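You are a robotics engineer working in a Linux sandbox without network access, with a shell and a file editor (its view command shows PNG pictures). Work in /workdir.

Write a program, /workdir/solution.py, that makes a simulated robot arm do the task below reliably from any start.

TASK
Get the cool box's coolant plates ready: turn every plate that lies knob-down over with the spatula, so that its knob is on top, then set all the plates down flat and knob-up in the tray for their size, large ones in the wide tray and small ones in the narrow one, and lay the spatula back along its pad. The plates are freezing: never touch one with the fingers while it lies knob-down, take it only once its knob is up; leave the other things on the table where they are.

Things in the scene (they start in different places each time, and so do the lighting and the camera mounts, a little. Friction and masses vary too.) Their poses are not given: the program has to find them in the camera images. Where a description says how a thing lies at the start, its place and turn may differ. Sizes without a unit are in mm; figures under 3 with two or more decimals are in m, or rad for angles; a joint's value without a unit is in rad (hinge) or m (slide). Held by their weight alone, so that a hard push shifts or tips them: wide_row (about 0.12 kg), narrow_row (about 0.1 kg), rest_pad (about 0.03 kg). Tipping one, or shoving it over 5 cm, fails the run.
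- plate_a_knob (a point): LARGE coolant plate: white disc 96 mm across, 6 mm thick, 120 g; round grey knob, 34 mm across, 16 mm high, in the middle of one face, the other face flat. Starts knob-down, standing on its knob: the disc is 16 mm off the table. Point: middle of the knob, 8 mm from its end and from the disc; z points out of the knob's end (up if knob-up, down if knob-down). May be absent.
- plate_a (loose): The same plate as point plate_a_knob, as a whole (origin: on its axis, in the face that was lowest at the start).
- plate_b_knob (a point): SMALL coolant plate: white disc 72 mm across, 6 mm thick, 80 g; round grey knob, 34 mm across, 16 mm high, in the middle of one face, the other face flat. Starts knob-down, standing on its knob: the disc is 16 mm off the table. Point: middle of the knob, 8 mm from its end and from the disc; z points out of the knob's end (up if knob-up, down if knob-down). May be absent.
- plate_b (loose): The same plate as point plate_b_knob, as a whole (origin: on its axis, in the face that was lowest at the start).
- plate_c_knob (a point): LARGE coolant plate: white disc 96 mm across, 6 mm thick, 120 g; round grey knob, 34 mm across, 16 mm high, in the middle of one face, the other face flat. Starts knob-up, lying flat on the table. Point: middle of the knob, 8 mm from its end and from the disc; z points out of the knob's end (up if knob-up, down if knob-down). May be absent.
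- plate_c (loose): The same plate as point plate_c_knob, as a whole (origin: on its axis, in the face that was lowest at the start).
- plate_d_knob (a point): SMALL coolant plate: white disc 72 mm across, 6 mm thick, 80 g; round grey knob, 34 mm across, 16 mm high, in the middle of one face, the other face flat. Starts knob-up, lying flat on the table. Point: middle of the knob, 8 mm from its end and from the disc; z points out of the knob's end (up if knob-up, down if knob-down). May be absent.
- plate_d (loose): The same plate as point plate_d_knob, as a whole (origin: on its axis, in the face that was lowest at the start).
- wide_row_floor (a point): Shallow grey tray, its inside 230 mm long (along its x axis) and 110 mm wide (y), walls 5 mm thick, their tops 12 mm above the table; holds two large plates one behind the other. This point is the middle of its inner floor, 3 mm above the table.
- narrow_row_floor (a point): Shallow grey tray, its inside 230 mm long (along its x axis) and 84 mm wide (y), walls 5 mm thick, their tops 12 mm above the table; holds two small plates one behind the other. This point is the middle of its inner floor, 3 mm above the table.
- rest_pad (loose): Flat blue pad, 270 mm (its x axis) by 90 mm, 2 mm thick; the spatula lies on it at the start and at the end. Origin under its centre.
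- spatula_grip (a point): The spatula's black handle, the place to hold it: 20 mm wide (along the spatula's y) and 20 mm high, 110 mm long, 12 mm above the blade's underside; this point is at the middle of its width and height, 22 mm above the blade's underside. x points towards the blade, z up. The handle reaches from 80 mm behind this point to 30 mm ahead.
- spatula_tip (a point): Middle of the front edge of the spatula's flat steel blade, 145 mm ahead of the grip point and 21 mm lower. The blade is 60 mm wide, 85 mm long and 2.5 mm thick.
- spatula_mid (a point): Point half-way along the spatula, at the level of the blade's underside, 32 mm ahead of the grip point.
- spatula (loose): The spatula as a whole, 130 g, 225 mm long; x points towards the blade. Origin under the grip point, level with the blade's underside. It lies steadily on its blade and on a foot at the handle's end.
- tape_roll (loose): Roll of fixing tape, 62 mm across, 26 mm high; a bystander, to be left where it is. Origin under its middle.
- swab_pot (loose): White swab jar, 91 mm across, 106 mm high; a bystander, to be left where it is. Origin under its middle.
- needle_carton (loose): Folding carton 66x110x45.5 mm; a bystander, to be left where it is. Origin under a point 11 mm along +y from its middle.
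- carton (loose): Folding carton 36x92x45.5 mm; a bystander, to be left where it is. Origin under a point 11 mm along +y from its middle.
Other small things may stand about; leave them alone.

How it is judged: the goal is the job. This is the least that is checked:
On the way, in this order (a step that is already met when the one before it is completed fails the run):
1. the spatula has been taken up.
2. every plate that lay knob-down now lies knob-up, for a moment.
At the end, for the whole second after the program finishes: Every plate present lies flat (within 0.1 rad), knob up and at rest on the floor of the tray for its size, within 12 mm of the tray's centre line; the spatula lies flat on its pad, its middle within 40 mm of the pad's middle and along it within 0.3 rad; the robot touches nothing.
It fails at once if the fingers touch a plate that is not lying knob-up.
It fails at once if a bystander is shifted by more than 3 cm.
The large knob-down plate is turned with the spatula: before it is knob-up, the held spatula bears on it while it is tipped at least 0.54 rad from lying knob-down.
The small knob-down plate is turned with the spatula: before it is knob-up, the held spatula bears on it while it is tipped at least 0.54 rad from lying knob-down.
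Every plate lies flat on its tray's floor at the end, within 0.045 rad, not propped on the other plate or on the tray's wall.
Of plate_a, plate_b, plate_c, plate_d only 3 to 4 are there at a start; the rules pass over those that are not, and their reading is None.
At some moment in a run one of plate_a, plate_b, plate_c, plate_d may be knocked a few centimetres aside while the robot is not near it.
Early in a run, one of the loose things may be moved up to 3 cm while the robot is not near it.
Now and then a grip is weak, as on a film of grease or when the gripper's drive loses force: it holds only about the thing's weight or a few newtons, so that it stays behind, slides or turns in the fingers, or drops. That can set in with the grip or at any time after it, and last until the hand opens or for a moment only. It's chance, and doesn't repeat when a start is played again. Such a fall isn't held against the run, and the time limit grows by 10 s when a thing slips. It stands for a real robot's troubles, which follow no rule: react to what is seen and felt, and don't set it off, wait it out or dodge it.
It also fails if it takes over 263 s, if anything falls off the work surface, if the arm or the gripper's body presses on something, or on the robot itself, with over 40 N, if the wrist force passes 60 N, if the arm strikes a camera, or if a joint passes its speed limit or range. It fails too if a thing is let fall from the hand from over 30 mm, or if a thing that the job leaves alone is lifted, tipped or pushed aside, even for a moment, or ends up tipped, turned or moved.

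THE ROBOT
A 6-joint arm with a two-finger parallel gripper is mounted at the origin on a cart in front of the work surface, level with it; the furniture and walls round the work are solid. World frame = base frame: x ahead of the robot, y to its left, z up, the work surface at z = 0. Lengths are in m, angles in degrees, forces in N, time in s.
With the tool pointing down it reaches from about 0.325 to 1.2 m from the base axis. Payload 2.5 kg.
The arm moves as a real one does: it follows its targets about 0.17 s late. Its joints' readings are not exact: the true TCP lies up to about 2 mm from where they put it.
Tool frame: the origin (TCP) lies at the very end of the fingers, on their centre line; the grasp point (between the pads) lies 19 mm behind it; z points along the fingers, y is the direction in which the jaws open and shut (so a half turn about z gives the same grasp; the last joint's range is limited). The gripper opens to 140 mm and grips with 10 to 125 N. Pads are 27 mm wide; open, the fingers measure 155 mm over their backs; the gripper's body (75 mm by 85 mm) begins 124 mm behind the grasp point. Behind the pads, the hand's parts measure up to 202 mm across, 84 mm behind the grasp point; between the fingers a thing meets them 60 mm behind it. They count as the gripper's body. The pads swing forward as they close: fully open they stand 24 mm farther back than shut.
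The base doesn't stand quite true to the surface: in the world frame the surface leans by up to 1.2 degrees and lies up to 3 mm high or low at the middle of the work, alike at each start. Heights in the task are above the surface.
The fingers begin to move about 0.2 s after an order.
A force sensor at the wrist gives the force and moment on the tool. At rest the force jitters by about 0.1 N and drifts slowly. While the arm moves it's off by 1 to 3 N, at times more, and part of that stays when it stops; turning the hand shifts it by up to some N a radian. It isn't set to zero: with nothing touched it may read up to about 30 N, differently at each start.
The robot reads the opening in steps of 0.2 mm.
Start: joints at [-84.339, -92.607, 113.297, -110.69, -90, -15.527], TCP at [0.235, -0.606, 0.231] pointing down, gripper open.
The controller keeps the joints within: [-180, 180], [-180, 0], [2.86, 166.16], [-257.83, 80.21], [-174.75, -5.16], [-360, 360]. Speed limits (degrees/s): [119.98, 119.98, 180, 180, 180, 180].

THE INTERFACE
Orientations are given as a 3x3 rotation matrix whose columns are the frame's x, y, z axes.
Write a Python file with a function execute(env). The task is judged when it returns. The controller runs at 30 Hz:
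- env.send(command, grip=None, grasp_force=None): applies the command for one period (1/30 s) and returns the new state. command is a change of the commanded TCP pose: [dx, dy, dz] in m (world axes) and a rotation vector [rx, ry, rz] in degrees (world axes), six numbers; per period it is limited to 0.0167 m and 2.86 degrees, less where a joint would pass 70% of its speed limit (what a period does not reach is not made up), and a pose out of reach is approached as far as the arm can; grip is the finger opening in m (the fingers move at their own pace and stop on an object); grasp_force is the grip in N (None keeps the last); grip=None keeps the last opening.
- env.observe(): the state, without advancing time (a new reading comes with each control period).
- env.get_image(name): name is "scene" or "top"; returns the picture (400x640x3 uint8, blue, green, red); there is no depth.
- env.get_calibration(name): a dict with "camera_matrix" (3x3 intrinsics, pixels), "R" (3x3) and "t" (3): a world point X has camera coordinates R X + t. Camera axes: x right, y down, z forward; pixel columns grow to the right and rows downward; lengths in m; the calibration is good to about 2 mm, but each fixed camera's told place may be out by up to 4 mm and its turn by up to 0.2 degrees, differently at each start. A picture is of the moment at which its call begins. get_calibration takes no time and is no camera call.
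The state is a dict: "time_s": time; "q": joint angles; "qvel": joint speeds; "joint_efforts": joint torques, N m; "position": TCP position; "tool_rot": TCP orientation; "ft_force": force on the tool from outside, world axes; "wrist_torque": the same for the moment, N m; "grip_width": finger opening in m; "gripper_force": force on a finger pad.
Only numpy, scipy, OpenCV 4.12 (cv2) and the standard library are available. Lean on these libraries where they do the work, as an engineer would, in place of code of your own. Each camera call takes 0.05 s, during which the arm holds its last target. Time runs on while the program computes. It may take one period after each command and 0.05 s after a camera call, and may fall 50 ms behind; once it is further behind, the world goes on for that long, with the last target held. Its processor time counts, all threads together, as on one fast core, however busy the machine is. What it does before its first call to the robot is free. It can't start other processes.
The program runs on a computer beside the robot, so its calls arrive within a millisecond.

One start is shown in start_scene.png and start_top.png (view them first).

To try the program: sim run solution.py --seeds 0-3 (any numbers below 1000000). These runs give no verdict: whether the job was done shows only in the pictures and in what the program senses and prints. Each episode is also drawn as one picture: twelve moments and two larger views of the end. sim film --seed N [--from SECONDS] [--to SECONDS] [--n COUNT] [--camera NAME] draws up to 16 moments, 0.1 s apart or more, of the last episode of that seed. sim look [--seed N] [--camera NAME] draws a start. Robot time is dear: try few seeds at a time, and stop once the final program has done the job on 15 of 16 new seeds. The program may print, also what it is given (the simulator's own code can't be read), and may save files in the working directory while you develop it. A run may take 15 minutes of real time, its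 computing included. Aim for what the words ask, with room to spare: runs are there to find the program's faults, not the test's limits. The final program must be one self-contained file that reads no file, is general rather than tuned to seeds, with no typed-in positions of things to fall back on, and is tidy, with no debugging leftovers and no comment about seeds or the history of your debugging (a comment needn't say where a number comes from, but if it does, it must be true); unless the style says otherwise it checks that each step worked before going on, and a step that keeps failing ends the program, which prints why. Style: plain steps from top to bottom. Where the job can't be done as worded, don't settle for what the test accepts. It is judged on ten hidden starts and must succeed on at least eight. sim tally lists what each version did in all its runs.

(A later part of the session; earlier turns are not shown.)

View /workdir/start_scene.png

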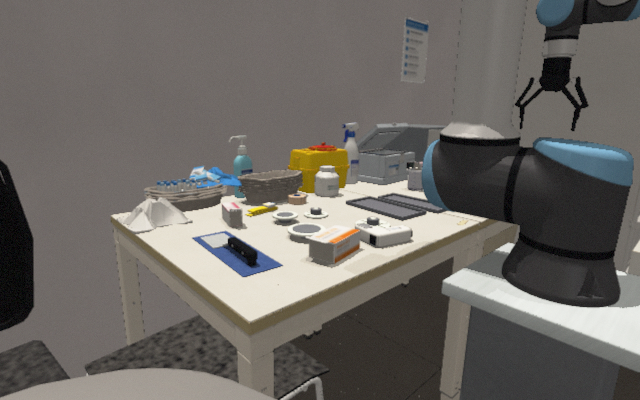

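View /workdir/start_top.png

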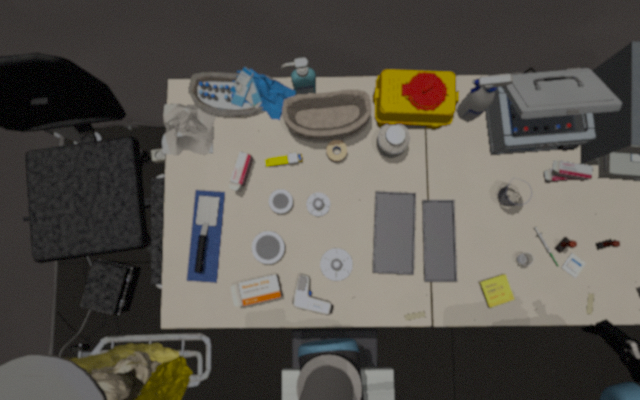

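```bash
cd /workdir; cat > dev/a_head.py <<'E'
"""Turn the knob-down coolant plates over with the spatula, then put all plates in their trays.

Everything is worked out in the table frame: the world frame leant so that the work surface
is z = 0. Lengths are in m, angles in rad, forces in N.
"""
from collections import namedtuple

import cv2
import numpy as np
from scipy import ndimage, optimize
from scipy.spatial.transform import Rotation

cv2.setNumThreads(1)

# The work surface in the world frame, z = height + slope . (x, y), measured by touching it.
TABLE_HEIGHT, TABLE_SLOPE = 0.0069, (-0.0158, 0.0108)
TABLE_R = Rotation.from_rotvec([TABLE_SLOPE[1], -TABLE_SLOPE[0], 0]).as_matrix()
TABLE_T = np.array([0, 0, TABLE_HEIGHT])

# Sizes of the things. A plate's size is its disc's radius.
LARGE, SMALL = 0.048, 0.036
SIZE_NAME = {LARGE: "large", SMALL: "small"}
DISC, KNOB_R, KNOB_H = 0.006, 0.017, 0.016
PLATE_H = DISC + KNOB_H
GREY_FACE_R = {LARGE: 0.035, SMALL: 0.023}    # the grey patch on the flat face
KNOB_SPOT_R = 0.0095                          # the light spot on the knob's end
TRAY_LENGTH, TRAY_WIDTH = 0.230, {LARGE: 0.110, SMALL: 0.084}
TRAY_WALL, TRAY_FLOOR, TRAY_TOP = 0.005, 0.003, 0.012
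PAD_LENGTH, PAD_WIDTH, PAD_H = 0.270, 0.090, 0.002
TIP_X, MID_X, TAIL_X, BLADE_WIDTH = 0.145, 0.032, -0.080, 0.060    # from the grip point

# Turning a plate.
PITCH = np.radians(18)    # the blade slopes down, which keeps handle and fingers high
STAND_OFF = 0.020         # the tip comes down this far outside the rim
NUDGE = 0.012             # the tip pushes the knob this far, which settles where the knob is
LIFT_R = {LARGE: 0.033, SMALL: 0.0275}    # the tip lifts this far from the plate's axis

Plate = namedtuple("Plate", "xy size knob_up")


class Failed(Exception):
    """A step that cannot be got to work."""


def unit(angle):
    return np.array([np.cos(angle), np.sin(angle)])


def turned(points, angle):
    c, s = np.cos(angle), np.sin(angle)
    return np.asarray(points) @ np.array([[c, s], [-s, c]])


def placed(points, pose):
    """Points of a thing's own frame on the table, for a pose (x, y, heading)."""
    return turned(points, pose[2]) + pose[:2]


def local(xy, pose):
    return turned(xy - pose[:2], -pose[2])


def distance(a, b):
    return np.linalg.norm(np.subtract(a, b), axis=-1)


E
cat > dev/b_vision.py <<'E'
# ---------------------------------------------------------------- seeing

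# An outline: points, outward normals, and the heights between which its side runs.
Outline = namedtuple("Outline", "points normals low high")

CELL = 0.003
GRID_X, GRID_Y = np.arange(0.22, 0.90, CELL), np.arange(-0.50, 0.58, CELL)
GRID = np.stack(np.meshgrid(GRID_X, GRID_Y, indexing="ij"), axis=-1)
GREY, BLUE, BLUENESS = np.full(3, 1 / 3), np.array([1.0, 0, 0]), np.array([1.0, 0, -1])


def circle(radius, low, high):
    normals = unit(np.linspace(0, 2 * np.pi, 48, endpoint=False)).T
    return Outline(radius * normals, normals, low, high)


def box(x0, x1, width, low, high):
    corners = np.array([[x0, -width / 2], [x1, -width / 2], [x1, width / 2], [x0, width / 2]])
    points, normals = [], []
    for a, b in zip(corners, np.roll(corners, -1, axis=0)):
        side = np.linspace(a, b, int(distance(a, b) / 0.004) + 2)[1:-1]
        points += list(side)
        normals += [turned((b - a) / distance(a, b), -np.pi / 2)] * len(side)
    return Outline(np.array(points), np.array(normals), low, high)


KNOB_SPOT, KNOB = circle(KNOB_SPOT_R, PLATE_H, PLATE_H), circle(KNOB_R, DISC, PLATE_H)
PAD = box(-PAD_LENGTH / 2, PAD_LENGTH / 2, PAD_WIDTH, 0, PAD_H)
HANDLE = box(TAIL_X, 0.030, 0.020, 0.014, 0.034)
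BLADE = box(TIP_X - 0.085, TIP_X, BLADE_WIDTH, 0.002, 0.004)
TRAY = {size: box(-TRAY_LENGTH / 2 - TRAY_WALL, TRAY_LENGTH / 2 + TRAY_WALL,
                  width + 2 * TRAY_WALL, 0, TRAY_TOP) for size, width in TRAY_WIDTH.items()}


class View:
    """The top camera's picture, in log brightness so that edges count alike in light and shade."""

    def __init__(self, env, frames=4):
        picture = np.mean([env.get_image("top") for _ in range(frames)], axis=0)
        self.image = np.log(picture + 8).astype(np.float32)
        calibration = env.get_calibration("top")
        self.K = np.asarray(calibration["camera_matrix"])
        self.R = np.asarray(calibration["R"]) @ TABLE_R
        self.t = np.asarray(calibration["R"]) @ TABLE_T + calibration["t"]
        self.camera = -self.R.T @ self.t

    def colours(self, xy, z):
        """What is seen at points (rows, columns, 2) at height z."""
        xyz = np.dstack([xy, np.broadcast_to(z, xy.shape[:2])])
        uvw = (xyz @ self.R.T + self.t) @ self.K.T
        uv = (uvw[..., :2] / uvw[..., 2:]).astype(np.float32)
        return cv2.remap(self.image, uv, None, cv2.INTER_CUBIC, borderMode=cv2.BORDER_REPLICATE)

    def steps(self, outline, pose):
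        """The change of colour, going outwards, at each point of an outline's silhouette."""
        points, normals = placed(outline.points, pose), turned(outline.normals, pose[2])
        facing = np.sum((self.camera[:2] - points) * normals, axis=1) > 0
        sides = np.array([points - 0.0025 * normals, points + 0.0025 * normals])
        inner, outer = self.colours(sides, np.where(facing, outline.low, outline.high))
        return outer - inner

    def match(self, outline, pose, channel, contrast):
        """Near 1 if the channel rises outwards all round the outline, near -1 if it falls."""
        return np.mean(np.tanh(self.steps(outline, pose) @ channel / contrast))

    def match_any(self, outline, pose, contrast):
        """Near 1 if there is an edge of any colour all round the outline."""
        return np.mean(np.tanh(np.linalg.norm(self.steps(outline, pose), axis=1) / contrast))

    def search(self, outline, channel, contrast, headings=(0.0,), count=1):
        """Rough poses at which the channel rises outwards round the outline, best first."""
        plan = self.colours(GRID, (outline.low + outline.high) / 2) @ channel
        slope = np.array(np.gradient(cv2.GaussianBlur(plan, (0, 0), 0.7)), np.float32)
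        slope /= np.hypot(*slope) + contrast / 2
        scores = []
        for heading in headings:
            cells = np.rint(turned(outline.points, heading) / CELL).astype(int)
            half = np.abs(cells).max(axis=0)
            kernel = np.zeros((*(2 * half + 1), 2), np.float32)
            np.add.at(kernel, tuple((cells + half).T), turned(outline.normals, heading))
            scores.append(sum(cv2.filter2D(slope[k], -1, kernel[..., k],
                                           borderType=cv2.BORDER_CONSTANT) for k in (0, 1)))
        best, which = np.max(scores, axis=0), np.argmax(scores, axis=0)
        peaks = np.argwhere(best == ndimage.maximum_filter(best, 9))
        peaks = peaks[np.argsort(-best[tuple(peaks.T)])[:count]]
        return [np.append(GRID[i, j], headings[which[i, j]]) for i, j in peaks]


def refine(score, pose, turn=True):
    """The best score near a rough pose, and the pose that gives it."""
    axes = np.diag([0.002, 0.002, 0.02])[:3 if turn else 2]
    simplex = np.vstack([np.zeros(len(axes)), np.eye(len(axes))])
    fit = optimize.minimize(lambda v: -score(pose + v @ axes), simplex[0], method="Nelder-Mead",
                            options=dict(initial_simplex=simplex, xatol=0.05, fatol=1e-3))
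    return -fit.fun, pose + fit.x @ axes


def best_fit(name, score, guesses, least):
    value, pose = max((refine(score, guess) for guess in guesses), key=lambda fit: fit[0])
    if value < least:
        raise Failed(f"cannot find the {name} (match {value:.2f})")
    return pose


def find_pad(view):
    guesses = view.search(PAD, -BLUENESS, 0.2, np.radians(np.arange(-45, 46, 3)))
    return best_fit("pad", lambda pose: view.match(PAD, pose, -BLUENESS, 0.4), guesses, 0.3)


def find_tray(view, size):
    guesses = view.search(TRAY[size], GREY, 0.1, np.radians(np.arange(-24, 25, 2)), count=3)
    return best_fit(f"tray for {SIZE_NAME[size]} plates",
                    lambda pose: view.match(TRAY[size], pose, GREY, 0.2), guesses, 0.4)


def find_spatula(view):
    """The pose of the grip point: a black bar with a blade ahead of it."""
    def score(pose):
        return 0.7 * view.match(HANDLE, pose, BLUE, 0.4) + 0.3 * view.match_any(BLADE, pose, 0.3)

    guesses = view.search(HANDLE, BLUE, 0.4, np.radians(np.arange(-90, 90, 5)), count=4)
    reverse = [np.append(placed([-0.050, 0], pose), pose[2] + np.pi) for pose in guesses]
    pose = best_fit("spatula", score, guesses + reverse, 0.45)
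    return np.append(pose[:2], (pose[2] + np.pi) % (2 * np.pi) - np.pi)


def find_plates(view):
    """Knob-up plates show a light spot in a grey ring, knob-down ones a round grey patch."""
    found = []
    for guess in view.search(KNOB, GREY, 0.04, count=8):
        value, pose = refine(lambda p: (view.match(KNOB, p, GREY, 0.08)
                                        - view.match(KNOB_SPOT, p, GREY, 0.08)) / 2, guess, False)
        spot, disc = view.colours(np.array([[pose[:2]] * 48, pose[:2] + 1.5 * KNOB.points]), PLATE_H)
        tint = np.ptp(np.median(disc - spot, axis=0))    # the spot is as white as the disc
        rims = {size: view.match_any(circle(size, 0, DISC), pose, 0.06) for size in SIZE_NAME}
        DBG.append(("up", pose[:2], value, tint, rims[LARGE], rims[SMALL]))
        if value > 0.5 and tint < 0.12:
            found.append((value, Plate(pose[:2], max(rims, key=rims.get), True)))
    for size, radius in GREY_FACE_R.items():
        face = circle(radius, PLATE_H, PLATE_H)
        for guess in view.search(face, GREY, 0.04, count=4):
            value, pose = refine(lambda p: view.match(face, p, GREY, 0.08), guess, False)
            inside = view.match_any(circle(KNOB_SPOT_R, PLATE_H, PLATE_H), pose, 0.2)
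            DBG.append(("dn%d" % (size * 1000), pose[:2], value, inside))
            if value > 0.6 and inside < 0.4:
                found.append((value, Plate(pose[:2], size, False)))
    plates = []
    for _, plate in sorted(found, key=lambda item: -item[0]):
        if all(distance(plate.xy, other.xy) > SMALL for other in plates):
            plates.append(plate)
    return plates


DBG = []
E
cat > dev/t.py <<'E'
import pickle,sys,time
exec(open('dev/a_head.py').read()+open('dev/b_vision.py').read())
class Env:
    def __init__(s,d): s.d=d;s.i=0
    def get_image(s,n): s.i+=1; return s.d['top'][s.i%len(s.d['top'])]
    def get_calibration(s,n): return s.d['top_c']
np.set_printoptions(precision=3,suppress=True,linewidth=200)
def draw(v,items):
    im=np.clip((np.exp(v.image)-8)*1.3,0,255).astype('u1'); im=cv2.resize(im,None,fx=3,fy=3,interpolation=cv2.INTER_CUBIC)
    for o,p,c in items:
        pts=placed(o.points,p); uv=(np.c_[pts,np.full(len(pts),o.high)]@v.R.T+v.t)@v.K.T; uv=(uv[:,:2]/uv[:,2:]+.5)*3-.5
        for u in uv: im[int(round(u[1])),int(round(u[0]))]=c
    return im[420:960,480:1500]
if __name__=='__main__':
  T=[]
  for s in range(36):
    v=View(Env(pickle.load(open(f'dev/start{s}.pkl','rb'))),3); DBG.clear()
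    t=[time.time()]; pl=find_plates(v);t+=[time.time()]; pad=find_pad(v);t+=[time.time()]; sp=find_spatula(v);t+=[time.time()]; tr={k:find_tray(v,k) for k in TRAY};t+=[time.time()]
    print(s,np.diff(t),'pad %.2f sp %.2f %.2f tr'%(v.match(PAD,pad,-BLUENESS,.4),v.match(HANDLE,sp,BLUE,.4),v.match_any(BLADE,sp,.3)),[round(float(v.match(TRAY[k],tr[k],GREY,.2)),2) for k in tr],[(p.size,p.knob_up) for p in pl])
    print('    ','; '.join(d[0]+str(np.round(d[1],2))+str(np.round(d[2:],2)) for d in DBG if d[2]>(.38 if d[0]=='up' else .5)))
    T.append(draw(v,[(PAD,pad,(0,255,0)),(HANDLE,sp,(0,0,255)),(BLADE,sp,(0,0,255))]+[(TRAY[k],tr[k],(0,0,255)) for k in tr]+[(circle(p.size,0,DISC if p.knob_up else PLATE_H),np.r_[p.xy,0],(255,0,0) if p.knob_up else (0,0,255)) for p in pl]))
  H=[T[i] for i in (20,23,25,11,32,24)]
  cv2.imwrite('dev/o.png',np.vstack([np.hstack(H[i:i+2]) for i in range(0,6,2)]))
E
OMP_NUM_THREADS=1 python3 dev/t.py
```

View /workdir/dev/o.png

```text
0 [0.09  0.278 0.344 0.456] pad 0.58 sp 0.76 0.85 tr [0.89, 0.87] [(0.036, True), (0.048, True), (0.048, False), (0.036, False), (0.036, False)]
     up[0.49 0.01][1.   0.   0.12 0.96]; up[0.61 0.07][1.   0.   0.96 0.19]; dn48[0.61 0.18][0.98 0.06]; dn48[0.42 0.39][0.76 0.56]; dn48[0.42 0.42][0.74 0.5 ]; dn48[0.47 0.43][0.65 0.79]; dn36[0.26 0.02][0.84 0.51]; dn36[0.75 0.52][0.74 0.39]; dn36[0.64 0.46][0.74 0.33]; dn36[0.49 0.42][0.75 0.64]
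1 [0.087 0.271 0.335 0.447] pad 0.66 sp 0.85 0.88 tr [0.9, 0.93] [(0.048, False), (0.036, True), (0.048, True), (0.036, False), (0.036, False), (0.036, False), (0.036, False), (0.048, False)]
     up[ 0.56 -0.04][1.   0.   0.11 0.84]; up[0.66 0.05][1.   0.01 0.81 0.23]; up[0.74 0.53][0.44 0.   0.54 0.62]; dn48[0.52 0.16][1.   0.08]; dn48[ 0.63 -0.48][0.92 0.4 ]; dn48[ 0.79 -0.15][0.65 0.51]; dn48[0.38 0.42][0.66 0.35]; dn36[0.64 0.17][1.   0.07]; dn36[0.81 0.45][0.78 0.16]; dn36[0.74 0.53][0.76 0.34]; dn36[ 0.88 -0.14][0.78 0.38]
2 [0.089 0.274 0.341 0.444] pad 0.66 sp 0.77 0.89 tr [0.88, 0.89] [(0.036, True), (0.048, True), (0.036, False)]
     up[ 0.45 -0.05][1.   0.   0.12 0.91]; up[0.62 0.04][1.   0.   0.86 0.11]; up[0.44 0.34][0.42 0.02 0.59 0.65]; dn48[0.49 0.35][0.74 0.68]; dn48[0.6  0.13][0.67 0.49]; dn48[0.49 0.37][0.64 0.77]; dn48[0.45 0.35][0.68 0.68]; dn36[0.6  0.15][0.99 0.06]; dn36[0.61 0.04][0.71 0.94]; dn36[0.44 0.35][0.85 0.68]; dn36[0.81 0.3 ][0.81 0.44]
3 [0.087 0.263 0.336 0.439] pad 0.61 sp 0.86 0.94 tr [0.76, 0.83] [(0.036, False), (0.048, False), (0.036, True), (0.048, True), (0.036, False), (0.036, False), (0.048, False)]
     up[ 0.58 -0.02][0.99 0.   0.11 0.99]; up[0.46 0.02][0.98 0.   0.99 0.2 ]; dn48[0.6  0.14][0.99 0.05]; dn48[0.84 0.54][0.65 0.3 ]; dn48[ 0.26 -0.01][0.71 0.42]; dn48[0.46 0.32][0.6  0.45]; dn36[0.45 0.19][0.99 0.06]; dn36[0.25 0.09][0.75 0.31]; dn36[0.74 0.52][0.75 0.32]; dn36[ 0.87 -0.15][0.71 0.42]
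4 [0.087 0.271 0.334 0.431] pad 0.51 sp 0.89 0.67 tr [0.89, 0.86] [(0.048, True), (0.036, True), (0.036, False), (0.048, False), (0.036, False)]
     up[0.58 0.05][0.98 0.   0.65 0.12]; up[0.43 0.  ][0.98 0.   0.1  0.64]; dn48[0.53 0.23][0.85 0.05]; dn48[ 0.74 -0.03][0.61 0.71]; dn48[0.57 0.54][0.59 0.41]; dn48[0.84 0.54][0.59 0.36]; dn36[0.64 0.17][0.9  0.04]; dn36[ 0.87 -0.14][0.74 0.52]; dn36[0.81 0.45][0.74 0.18]; dn36[0.5  0.37][0.73 0.78]
5 [0.083 0.26  0.327 0.441] pad 0.57 sp 0.82 0.93 tr [0.82, 0.88] [(0.048, False), (0.036, False), (0.048, True), (0.036, True), (0.036, False)]
     up[ 0.58 -0.03][0.97 0.   0.75 0.16]; up[0.44 0.06][0.95 0.   0.1  0.73]; up[0.48 0.39][0.38 0.66 0.59 0.66]; up[0.74 0.52][0.54 0.12 0.57 0.6 ]; dn48[0.63 0.21][0.99 0.05]; dn48[ 0.78 -0.06][0.67 0.54]; dn48[0.54 0.53][0.7 0.6]; dn48[0.26 0.02][0.59 0.48]; dn36[0.51 0.17][0.98 0.05]; dn36[0.81 0.45][0.75 0.19]; dn36[0.49 0.39][0.74 0.55]; dn36[0.74 0.52][0.76 0.42]
6 [0.084 0.267 0.329 0.446] pad 0.61 sp 0.79 0.91 tr [0.83, 0.76] [(0.048, True), (0.036, True), (0.048, False), (0.036, False), (0.036, False), (0.036, False), (0.048, False), (0.048, False)]
     up[0.52 0.  ][0.95 0.   0.11 0.41]; up[ 0.63 -0.04][0.96 0.01 0.45 0.13]; dn48[0.5  0.13][0.89 0.07]; dn48[0.74 0.  ][0.62 0.33]; dn48[0.84 0.54][0.63 0.31]; dn48[0.5  0.37][0.55 0.44]; dn36[0.63 0.18][0.88 0.06]; dn36[0.81 0.45][0.77 0.18]; dn36[0.45 0.41][0.78 0.65]; dn36[0.42 0.42][0.74 0.4 ]
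7 [0.082 0.255 0.322 0.424] pad 0.66 sp 0.92 0.83 tr [0.91, 0.94] [(0.036, True), (0.048, True), (0.048, False), (0.036, False), (0.036, False)]
     up[0.58 0.05][1.   0.01 0.92 0.17]; up[0.44 0.05][1.   0.   0.13 0.87]; up[0.4  0.45][0.38 0.72 0.78 0.81]; dn48[0.68 0.18][0.99 0.06]; dn48[0.4  0.46][0.71 0.52]; dn48[0.25 0.01][0.76 0.68]; dn48[0.4  0.43][0.63 0.68]; dn36[0.48 0.16][0.98 0.06]; dn36[0.81 0.45][0.79 0.21]; dn36[0.26 0.05][0.79 0.65]; dn36[0.75 0.52][0.78 0.49]
8 [0.084 0.267 0.331 0.441] pad 0.60 sp 0.86 0.94 tr [0.78, 0.75] [(0.048, False), (0.036, False), (0.048, True), (0.036, False), (0.036, False)]
     up[0.66 0.01][0.95 0.01 0.92 0.17]; up[0.44 0.38][0.45 0.7  0.49 0.78]; up[0.74 0.53][0.43 0.14 0.56 0.66]; dn48[0.59 0.15][0.98 0.06]; dn48[ 0.77 -0.04][0.67 0.73]; dn48[0.45 0.36][0.58 0.5 ]; dn48[0.54 0.54][0.67 0.67]; dn36[0.46 0.11][0.97 0.05]; dn36[0.74 0.52][0.79 0.38]; dn36[0.44 0.39][0.73 0.87]; dn36[0.81 0.45][0.7  0.18]
9 [0.085 0.267 0.345 0.449] pad 0.59 sp 0.86 0.93 tr [0.81, 0.85] [(0.048, False), (0.036, False), (0.048, True), (0.036, False), (0.036, False)]
     up[0.51 0.04][0.96 0.   0.83 0.15]; up[0.76 0.16][0.43 3.02 0.38 0.34]; dn48[0.53 0.22][0.98 0.06]; dn48[0.7  0.02][0.65 0.41]; dn48[0.65 0.19][0.63 0.37]; dn48[ 0.73 -0.13][0.64 0.58]; dn36[0.66 0.19][0.98 0.05]; dn36[0.82 0.45][0.83 0.16]; dn36[0.45 0.38][0.76 0.76]; dn36[0.74 0.53][0.74 0.36]
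10 [0.087 0.276 0.338 0.424] pad 0.59 sp 0.74 0.86 tr [0.82, 0.86] [(0.048, False), (0.036, False), (0.048, True), (0.036, True), (0.036, False), (0.036, False), (0.048, False)]
     up[0.45 0.03][0.99 0.01 0.09 0.94]; up[ 0.61 -0.06][0.99 0.   0.95 0.17]; up[0.68 0.11][0.4  0.05 0.1  0.95]; dn48[0.52 0.18][1.   0.05]; dn48[ 0.72 -0.06][0.69 0.6 ]; dn48[ 0.65 -0.49][0.89 0.58]; dn48[0.26 0.02][0.63 0.18]; dn36[0.68 0.11][0.99 0.06]; dn36[0.75 0.53][0.74 0.19]; dn36[ 0.88 -0.14][0.73 0.39]; dn36[0.47 0.4 ][0.72 0.48]
11 [0.085 0.252 0.326 0.433] pad 0.68 sp 0.80 0.92 tr [0.91, 0.91] [(0.036, False), (0.048, False), (0.036, True), (0.036, False)]
     up[0.52 0.05][1.   0.   0.12 0.95]; dn48[0.42 0.11][1.   0.06]; dn48[0.63 0.17][0.69 0.42]; dn48[0.45 0.39][0.65 0.62]; dn48[0.39 0.41][0.57 0.53]; dn36[0.64 0.19][1.   0.06]; dn36[0.46 0.39][0.87 0.65]; dn36[0.81 0.45][0.82 0.14]; dn36[0.38 0.38][0.82 0.63]
12 [0.081 0.259 0.329 0.429] pad 0.68 sp 0.86 0.93 tr [0.89, 0.91] [(0.036, True), (0.048, True), (0.036, False), (0.036, False)]
     up[0.68 0.06][1.   0.01 0.09 0.82]; up[0.52 0.04][0.99 0.   0.82 0.12]; up[0.49 0.39][0.4  0.73 0.82 0.64]; dn48[0.42 0.38][0.69 0.48]; dn48[ 0.71 -0.06][0.63 0.68]; dn48[0.84 0.54][0.58 0.29]; dn48[ 0.64 -0.49][0.96 0.59]; dn36[0.47 0.16][0.96 0.05]; dn36[0.82 0.45][0.8  0.14]; dn36[0.41 0.41][0.68 0.59]; dn36[ 0.87 -0.14][0.74 0.46]
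13 [0.088 0.257 0.33  0.429] pad 0.60 sp 0.77 0.91 tr [0.83, 0.86] [(0.036, True), (0.048, False), (0.036, False), (0.036, False), (0.036, False), (0.036, False)]
     up[0.7  0.02][1.   0.   0.11 0.98]; up[0.24 0.39][0.39 0.12 0.74 0.87]; dn48[0.61 0.17][0.99 0.06]; dn48[0.45 0.34][0.62 0.43]; dn48[ 0.65 -0.5 ][0.92 0.41]; dn48[0.45 0.37][0.58 0.68]; dn36[0.5  0.25][0.99 0.05]; dn36[0.82 0.45][0.68 0.12]; dn36[ 0.25 -0.04][0.76 0.2 ]; dn36[0.75 0.52][0.73 0.21]
14 [0.083 0.262 0.333 0.442] pad 0.62 sp 0.81 0.90 tr [0.89, 0.93] [(0.048, True), (0.036, False), (0.036, True), (0.036, False)]
     up[0.64 0.02][1.   0.   0.96 0.14]; up[ 0.52 -0.04][1.   0.01 0.09 0.95]; up[0.73 0.53][0.46 0.06 0.52 0.58]; up[ 0.74 -0.03][0.6  0.22 0.15 0.93]; dn48[ 0.74 -0.03][0.77 0.61]; dn48[0.47 0.35][0.6  0.37]; dn48[0.54 0.54][0.6  0.61]; dn36[0.56 0.2 ][1.   0.06]; dn36[0.43 0.02][0.71 0.37]; dn36[ 0.25 -0.02][0.72 0.49]; dn36[ 0.52 -0.04][0.56 0.97]
15 [0.085 0.263 0.339 0.447] pad 0.53 sp 0.76 0.07 tr [0.83, 0.82] [(0.048, False), (0.036, False), (0.036, True), (0.048, False), (0.036, False)]
     up[ 0.67 -0.06][0.92 0.01 0.1  0.44]; up[0.75 0.01][0.65 0.14 0.13 0.93]; dn48[0.5  0.23][0.97 0.05]; dn48[0.75 0.01][0.65 0.49]; dn48[ 0.64 -0.48][0.79 0.29]; dn48[ 0.77 -0.15][0.54 0.37]; dn36[0.57 0.14][0.95 0.05]; dn36[0.81 0.45][0.76 0.16]; dn36[ 0.87 -0.47][0.55 0.19]
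16 [0.087 0.272 0.335 0.439] pad 0.58 sp 0.88 0.84 tr [0.87, 0.88] [(0.036, True), (0.048, True), (0.048, False), (0.036, False)]
     up[0.43 0.02][0.99 0.   0.79 0.17]; up[0.64 0.07][0.99 0.   0.14 0.81]; up[0.46 0.41][0.41 0.7  0.69 0.72]; up[0.52 0.57][0.49 0.08 0.76 0.83]; dn48[0.64 0.17][0.96 0.05]; dn48[0.75 0.02][0.66 0.46]; dn48[0.45 0.39][0.6  0.46]; dn48[ 0.78 -0.16][0.59 0.47]; dn36[0.81 0.44][0.82 0.17]; dn36[0.74 0.52][0.79 0.44]; dn36[0.53 0.41][0.78 0.8 ]; dn36[ 0.87 -0.15][0.71 0.63]
17 [0.084 0.262 0.343 0.441] pad 0.61 sp 0.81 0.08 tr [0.88, 0.87] [(0.048, True), (0.036, True), (0.048, False), (0.036, False), (0.036, False), (0.048, False)]
     up[0.47 0.04][0.99 0.01 0.9  0.16]; up[0.64 0.  ][0.99 0.   0.15 0.88]; up[ 0.74 -0.04][0.65 0.15 0.17 0.88]; dn48[0.59 0.18][0.96 0.06]; dn48[ 0.75 -0.04][0.63 0.53]; dn48[0.84 0.54][0.65 0.38]; dn48[ 0.88 -0.15][0.58 0.75]; dn36[0.81 0.45][0.77 0.19]; dn36[0.74 0.52][0.73 0.27]; dn36[ 0.77 -0.3 ][0.74 0.52]; dn36[0.41 0.39][0.65 0.44]
18 [0.089 0.257 0.331 0.437] pad 0.65 sp 0.88 0.92 tr [0.83, 0.84] [(0.048, False), (0.036, True), (0.036, False), (0.048, True), (0.036, False), (0.036, False)]
     up[0.43 0.03][1.   0.01 0.97 0.19]; up[ 0.56 -0.05][1.   0.   0.12 0.98]; up[0.41 0.39][0.41 0.66 0.7  0.77]; up[0.52 0.57][0.39 0.23 0.81 0.81]; up[0.74 0.53][0.41 0.04 0.54 0.59]; dn48[0.5  0.19][1.   0.07]; dn48[0.4  0.37][0.74 0.46]; dn48[0.26 0.06][0.66 0.47]; dn48[0.54 0.54][0.66 0.69]; dn36[0.68 0.19][1.   0.08]; dn36[0.26 0.07][0.77 0.37]; dn36[0.74 0.53][0.75 0.3 ]; dn36[0.4 0.4][0.66 0.63]
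19 [0.085 0.257 0.326 0.432] pad 0.62 sp 0.79 0.89 tr [0.9, 0.91] [(0.048, True), (0.048, False), (0.036, True), (0.036, False), (0.036, False), (0.048, False)]
     up[0.54 0.05][0.99 0.01 0.12 0.96]; up[ 0.66 -0.03][1.   0.01 0.96 0.11]; dn48[0.44 0.24][1.   0.08]; dn48[ 0.65 -0.49][0.96 0.51]; dn48[0.26 0.  ][0.61 0.3 ]; dn48[0.42 0.43][0.59 0.36]; dn36[0.81 0.45][0.7  0.14]; dn36[ 0.79 -0.47][0.68 0.42]; dn36[0.75 0.53][0.71 0.4 ]; dn36[ 0.65 -0.47][0.76 0.55]
20 [0.078 0.262 0.331 0.442] pad 0.66 sp 0.76 0.93 tr [0.81, 0.77] [(0.048, True), (0.036, False), (0.036, True), (0.048, False), (0.048, False), (0.048, False)]
     up[ 0.5  -0.04][1.   0.   0.98 0.27]; up[ 0.63 -0.02][0.99 0.01 0.12 0.98]; up[0.76 0.18][0.4  2.92 0.27 0.24]; up[0.76 0.15][0.4  3.01 0.37 0.36]; dn48[ 0.68 -0.43][0.75 0.08]; dn48[0.4  0.41][0.72 0.67]; dn48[0.84 0.54][0.69 0.32]; dn48[0.41 0.24][0.66 0.14]; dn36[0.49 0.11][1.   0.35]; dn36[ 0.63 -0.01][0.84 0.84]; dn36[0.75 0.52][0.79 0.46]; dn36[ 0.5  -0.04][0.61 0.9 ]
21 [0.087 0.264 0.342 0.438] pad 0.56 sp 0.64 0.47 tr [0.95, 0.93] [(0.036, True), (0.048, True), (0.048, False), (0.036, False), (0.036, False), (0.036, False)]
     up[ 0.65 -0.01][0.99 0.   0.13 0.8 ]; up[0.5  0.03][0.99 0.   0.82 0.15]; dn48[0.66 0.24][0.98 0.05]; dn48[ 0.75 -0.14][0.63 0.59]; dn48[ 0.77 -0.03][0.63 0.55]; dn48[0.45 0.38][0.54 0.29]; dn36[0.82 0.46][0.81 0.15]; dn36[0.43 0.41][0.76 0.57]; dn36[ 0.79 -0.48][0.74 0.39]; dn36[ 0.25 -0.03][0.72 0.26]
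22 [0.085 0.265 0.332 0.434] pad 0.56 sp 0.83 0.94 tr [0.87, 0.9] [(0.036, True), (0.048, True), (0.036, False), (0.048, False), (0.036, False), (0.036, False), (0.048, False)]
     up[0.65 0.04][0.98 0.01 0.09 0.81]; up[ 0.55 -0.02][0.98 0.01 0.8  0.16]; up[0.53 0.56][0.43 0.19 0.82 0.8 ]; up[0.45 0.4 ][0.56 0.68 0.72 0.74]; dn48[0.5  0.17][0.89 0.05]; dn48[0.85 0.54][0.67 0.33]; dn48[0.45 0.41][0.71 0.5 ]; dn48[ 0.76 -0.05][0.68 0.56]; dn36[0.62 0.15][0.9  0.04]; dn36[0.75 0.52][0.77 0.28]; dn36[0.81 0.45][0.72 0.17]; dn36[ 0.87 -0.33][0.69 0.43]
23 [0.086 0.267 0.344 0.445] pad 0.69 sp 0.75 0.93 tr [0.76, 0.7] [(0.048, False), (0.036, False), (0.048, True), (0.036, False), (0.048, False), (0.036, False)]
     up[0.49 0.03][0.99 0.   0.98 0.29]; up[0.88 0.48][0.5  0.01 0.59 0.66]; up[0.76 0.16][0.39 2.86 0.44 0.5 ]; up[0.75 0.19][0.42 2.88 0.35 0.45]; dn48[0.44 0.19][1.   0.09]; dn48[0.42 0.42][0.77 0.47]; dn48[0.32 0.13][0.78 0.1 ]; dn48[0.49 0.41][0.68 0.42]; dn36[0.65 0.13][1.   0.07]; dn36[0.49 0.02][0.76 0.58]; dn36[0.74 0.52][0.81 0.4 ]; dn36[0.35 0.  ][0.72 0.18]
24 [0.088 0.273 0.338 0.454] pad 0.54 sp 0.77 0.92 tr [0.73, 0.8] [(0.048, False), (0.036, True), (0.036, False), (0.036, False), (0.036, False)]
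     up[0.43 0.07][0.91 0.01 0.11 0.22]; up[0.66 0.38][0.41 0.62 0.32 0.35]; up[0.81 0.46][0.43 0.05 0.34 0.55]; dn48[0.55 0.13][0.94 0.05]; dn48[0.49 0.36][0.65 0.49]; dn48[ 0.73 -0.04][0.59 0.51]; dn48[ 0.71 -0.19][0.6  0.58]; dn36[0.81 0.46][0.85 0.25]; dn36[ 0.87 -0.14][0.77 0.54]; dn36[0.74 0.53][0.73 0.37]; dn36[0.65 0.39][0.75 0.21]
25 [0.085 0.272 0.357 0.447] pad 0.57 sp 0.72 0.39 tr [0.62, 0.7] [(0.048, True), (0.036, False), (0.036, True), (0.036, False), (0.048, False), (0.048, False), (0.048, False)]
     up[ 0.62 -0.06][0.98 0.   0.91 0.27]; up[ 0.51 -0.01][0.96 0.01 0.17 0.84]; dn48[0.42 0.38][0.73 0.28]; dn48[ 0.66 -0.21][0.65 0.07]; dn48[ 0.69 -0.02][0.66 0.39]; dn48[0.46 0.22][0.61 0.42]; dn36[0.48 0.22][0.97 0.05]; dn36[ 0.61 -0.06][0.81 0.58]; dn36[0.74 0.18][0.74 0.53]; dn36[0.81 0.45][0.74 0.08]
26 [0.085 0.267 0.339 0.446] pad 0.60 sp 0.62 0.33 tr [0.87, 0.83] [(0.036, False), (0.036, True), (0.048, False), (0.048, True), (0.036, False), (0.048, False)]
     up[0.63 0.  ][0.99 0.   0.12 0.92]; up[0.47 0.04][0.99 0.   0.88 0.11]; up[0.52 0.56][0.43 0.15 0.77 0.79]; up[0.38 0.39][0.53 0.62 0.75 0.7 ]; dn48[0.45 0.2 ][0.99 0.05]; dn48[0.38 0.41][0.64 0.39]; dn48[ 0.74 -0.02][0.59 0.58]; dn48[ 0.88 -0.15][0.62 0.8 ]; dn36[0.68 0.1 ][0.99 0.06]; dn36[0.37 0.03][0.72 0.24]; dn36[ 0.87 -0.32][0.71 0.83]; dn36[ 0.87 -0.14][0.72 0.75]
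27 [0.087 0.268 0.332 0.435] pad 0.69 sp 0.84 0.91 tr [0.9, 0.93] [(0.036, False), (0.036, True), (0.048, False), (0.036, False), (0.048, False)]
     up[0.52 0.06][0.99 0.01 0.11 0.9 ]; up[0.53 0.56][0.41 0.02 0.79 0.8 ]; dn48[0.65 0.11][0.99 0.07]; dn48[ 0.77 -0.12][0.62 0.61]; dn48[ 0.64 -0.49][0.69 0.38]; dn48[0.54 0.54][0.69 0.64]; dn36[0.47 0.22][0.99 0.07]; dn36[0.82 0.45][0.81 0.16]; dn36[0.75 0.52][0.81 0.48]; dn36[0.42 0.44][0.72 0.5 ]
28 [0.083 0.262 0.334 0.434] pad 0.65 sp 0.84 0.93 tr [0.89, 0.88] [(0.036, False), (0.048, False), (0.036, True), (0.036, False)]
     up[0.51 0.01][0.99 0.   0.1  0.81]; up[0.4  0.37][0.43 0.64 0.41 0.75]; dn48[0.67 0.2 ][0.99 0.06]; dn48[0.4  0.34][0.67 0.45]; dn48[ 0.73 -0.1 ][0.63 0.65]; dn48[ 0.63 -0.48][0.72 0.54]; dn36[0.44 0.2 ][1.   0.05]; dn36[0.39 0.37][0.87 0.8 ]; dn36[0.81 0.46][0.81 0.18]; dn36[0.47 0.38][0.69 0.78]
29 [0.084 0.262 0.327 0.443] pad 0.66 sp 0.88 0.89 tr [0.88, 0.88] [(0.048, False), (0.048, True), (0.036, True), (0.036, False), (0.036, False), (0.048, False)]
     up[0.63 0.02][1.   0.01 0.98 0.17]; up[ 0.45 -0.02][1.   0.01 0.1  0.97]; dn48[0.49 0.17][1.   0.09]; dn48[0.84 0.54][0.67 0.33]; dn48[0.44 0.33][0.6  0.48]; dn48[0.4  0.32][0.56 0.32]; dn36[0.74 0.53][0.75 0.3 ]; dn36[0.81 0.45][0.67 0.11]; dn36[ 0.87 -0.14][0.69 0.47]; dn36[0.48 0.37][0.68 0.52]
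30 [0.089 0.267 0.345 0.478] pad 0.60 sp 0.71 0.91 tr [0.93, 0.92] [(0.048, True), (0.036, False), (0.048, False), (0.036, True), (0.036, False), (0.036, False), (0.048, False)]
     up[0.49 0.05][0.99 0.   0.12 0.9 ]; up[0.64 0.05][1.   0.   0.89 0.12]; dn48[0.65 0.22][1.   0.04]; dn48[0.46 0.34][0.63 0.45]; dn48[0.51 0.36][0.65 0.3 ]; dn48[ 0.77 -0.11][0.57 0.21]; dn36[0.5  0.15][1.   0.06]; dn36[0.64 0.05][0.76 0.93]; dn36[0.38 0.01][0.82 0.28]; dn36[0.81 0.44][0.77 0.11]
31 [0.087 0.289 0.344 0.445] pad 0.65 sp 0.84 0.92 tr [0.9, 0.93] [(0.048, True), (0.036, True), (0.036, False), (0.048, False), (0.036, False)]
     up[0.52 0.05][0.98 0.   0.96 0.15]; up[0.66 0.06][0.97 0.   0.11 0.95]; up[0.41 0.42][0.44 0.68 0.62 0.77]; up[0.76 0.16][0.41 3.03 0.37 0.35]; up[0.82 0.45][0.41 0.02 0.46 0.68]; dn48[0.55 0.14][0.94 0.06]; dn48[ 0.74 -0.15][0.61 0.67]; dn48[0.42 0.4 ][0.7  0.45]; dn48[0.42 0.43][0.62 0.53]; dn36[0.66 0.15][0.96 0.06]; dn36[0.82 0.45][0.87 0.19]; dn36[ 0.26 -0.06][0.82 0.55]; dn36[0.75 0.53][0.78 0.44]
32 [0.095 0.272 0.335 0.454] pad 0.65 sp 0.89 0.93 tr [0.86, 0.91] [(0.048, True), (0.036, True), (0.048, False), (0.036, False), (0.036, False)]
     up[0.59 0.02][0.97 0.   0.2  0.18]; up[0.46 0.04][0.96 0.   0.12 0.26]; up[0.41 0.45][0.43 0.72 0.85 0.62]; dn48[0.57 0.17][0.84 0.06]; dn48[ 0.65 -0.49][0.94 0.66]; dn48[0.84 0.55][0.58 0.44]; dn48[0.47 0.47][0.59 0.49]; dn36[0.75 0.53][0.81 0.52]; dn36[0.81 0.46][0.73 0.19]; dn36[ 0.87 -0.32][0.76 0.48]; dn36[ 0.8  -0.47][0.64 0.39]
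33 [0.084 0.271 0.336 0.448] pad 0.62 sp 0.82 0.92 tr [0.9, 0.93] [(0.036, True), (0.048, True), (0.036, False), (0.048, False), (0.036, False)]
     up[ 0.5  -0.02][1.   0.   0.09 0.34]; up[0.64 0.01][0.99 0.   0.46 0.1 ]; dn48[0.65 0.17][0.96 0.04]; dn48[0.44 0.34][0.71 0.64]; dn48[0.44 0.36][0.72 0.57]; dn48[0.5  0.36][0.63 0.61]; dn36[0.48 0.16][0.96 0.04]; dn36[0.81 0.45][0.75 0.14]; dn36[0.45 0.34][0.8  0.79]; dn36[0.43 0.34][0.81 0.86]
34 [0.082 0.259 0.332 0.432] pad 0.45 sp 0.67 0.69 tr [0.87, 0.84] [(0.036, True), (0.048, True), (0.048, False), (0.036, False), (0.036, False), (0.036, False), (0.048, False)]
     up[ 0.42 -0.02][0.99 0.01 0.1  0.93]; up[ 0.59 -0.02][0.98 0.   0.93 0.17]; dn48[0.57 0.21][0.98 0.05]; dn48[0.49 0.34][0.67 0.43]; dn48[ 0.76 -0.04][0.63 0.39]; dn48[0.48 0.36][0.61 0.36]; dn36[0.45 0.18][0.98 0.06]; dn36[0.81 0.44][0.77 0.16]; dn36[0.47 0.37][0.67 0.28]; dn36[0.7  0.39][0.6  0.41]
35 [0.083 0.264 0.334 0.431] pad 0.48 sp 0.66 0.30 tr [0.69, 0.79] [(0.036, True), (0.048, False), (0.036, False), (0.036, False), (0.036, False), (0.048, False)]
     up[0.43 0.04][0.98 0.01 0.11 0.9 ]; up[ 0.76 -0.  ][0.66 0.14 0.16 0.91]; dn48[0.63 0.15][0.97 0.05]; dn48[ 0.76 -0.  ][0.72 0.55]; dn48[0.42 0.35][0.62 0.38]; dn48[0.42 0.38][0.62 0.29]; dn36[0.44 0.15][0.97 0.05]; dn36[0.43 0.04][0.55 0.8 ]; dn36[0.81 0.45][0.67 0.16]; dn36[0.74 0.53][0.72 0.17]
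```

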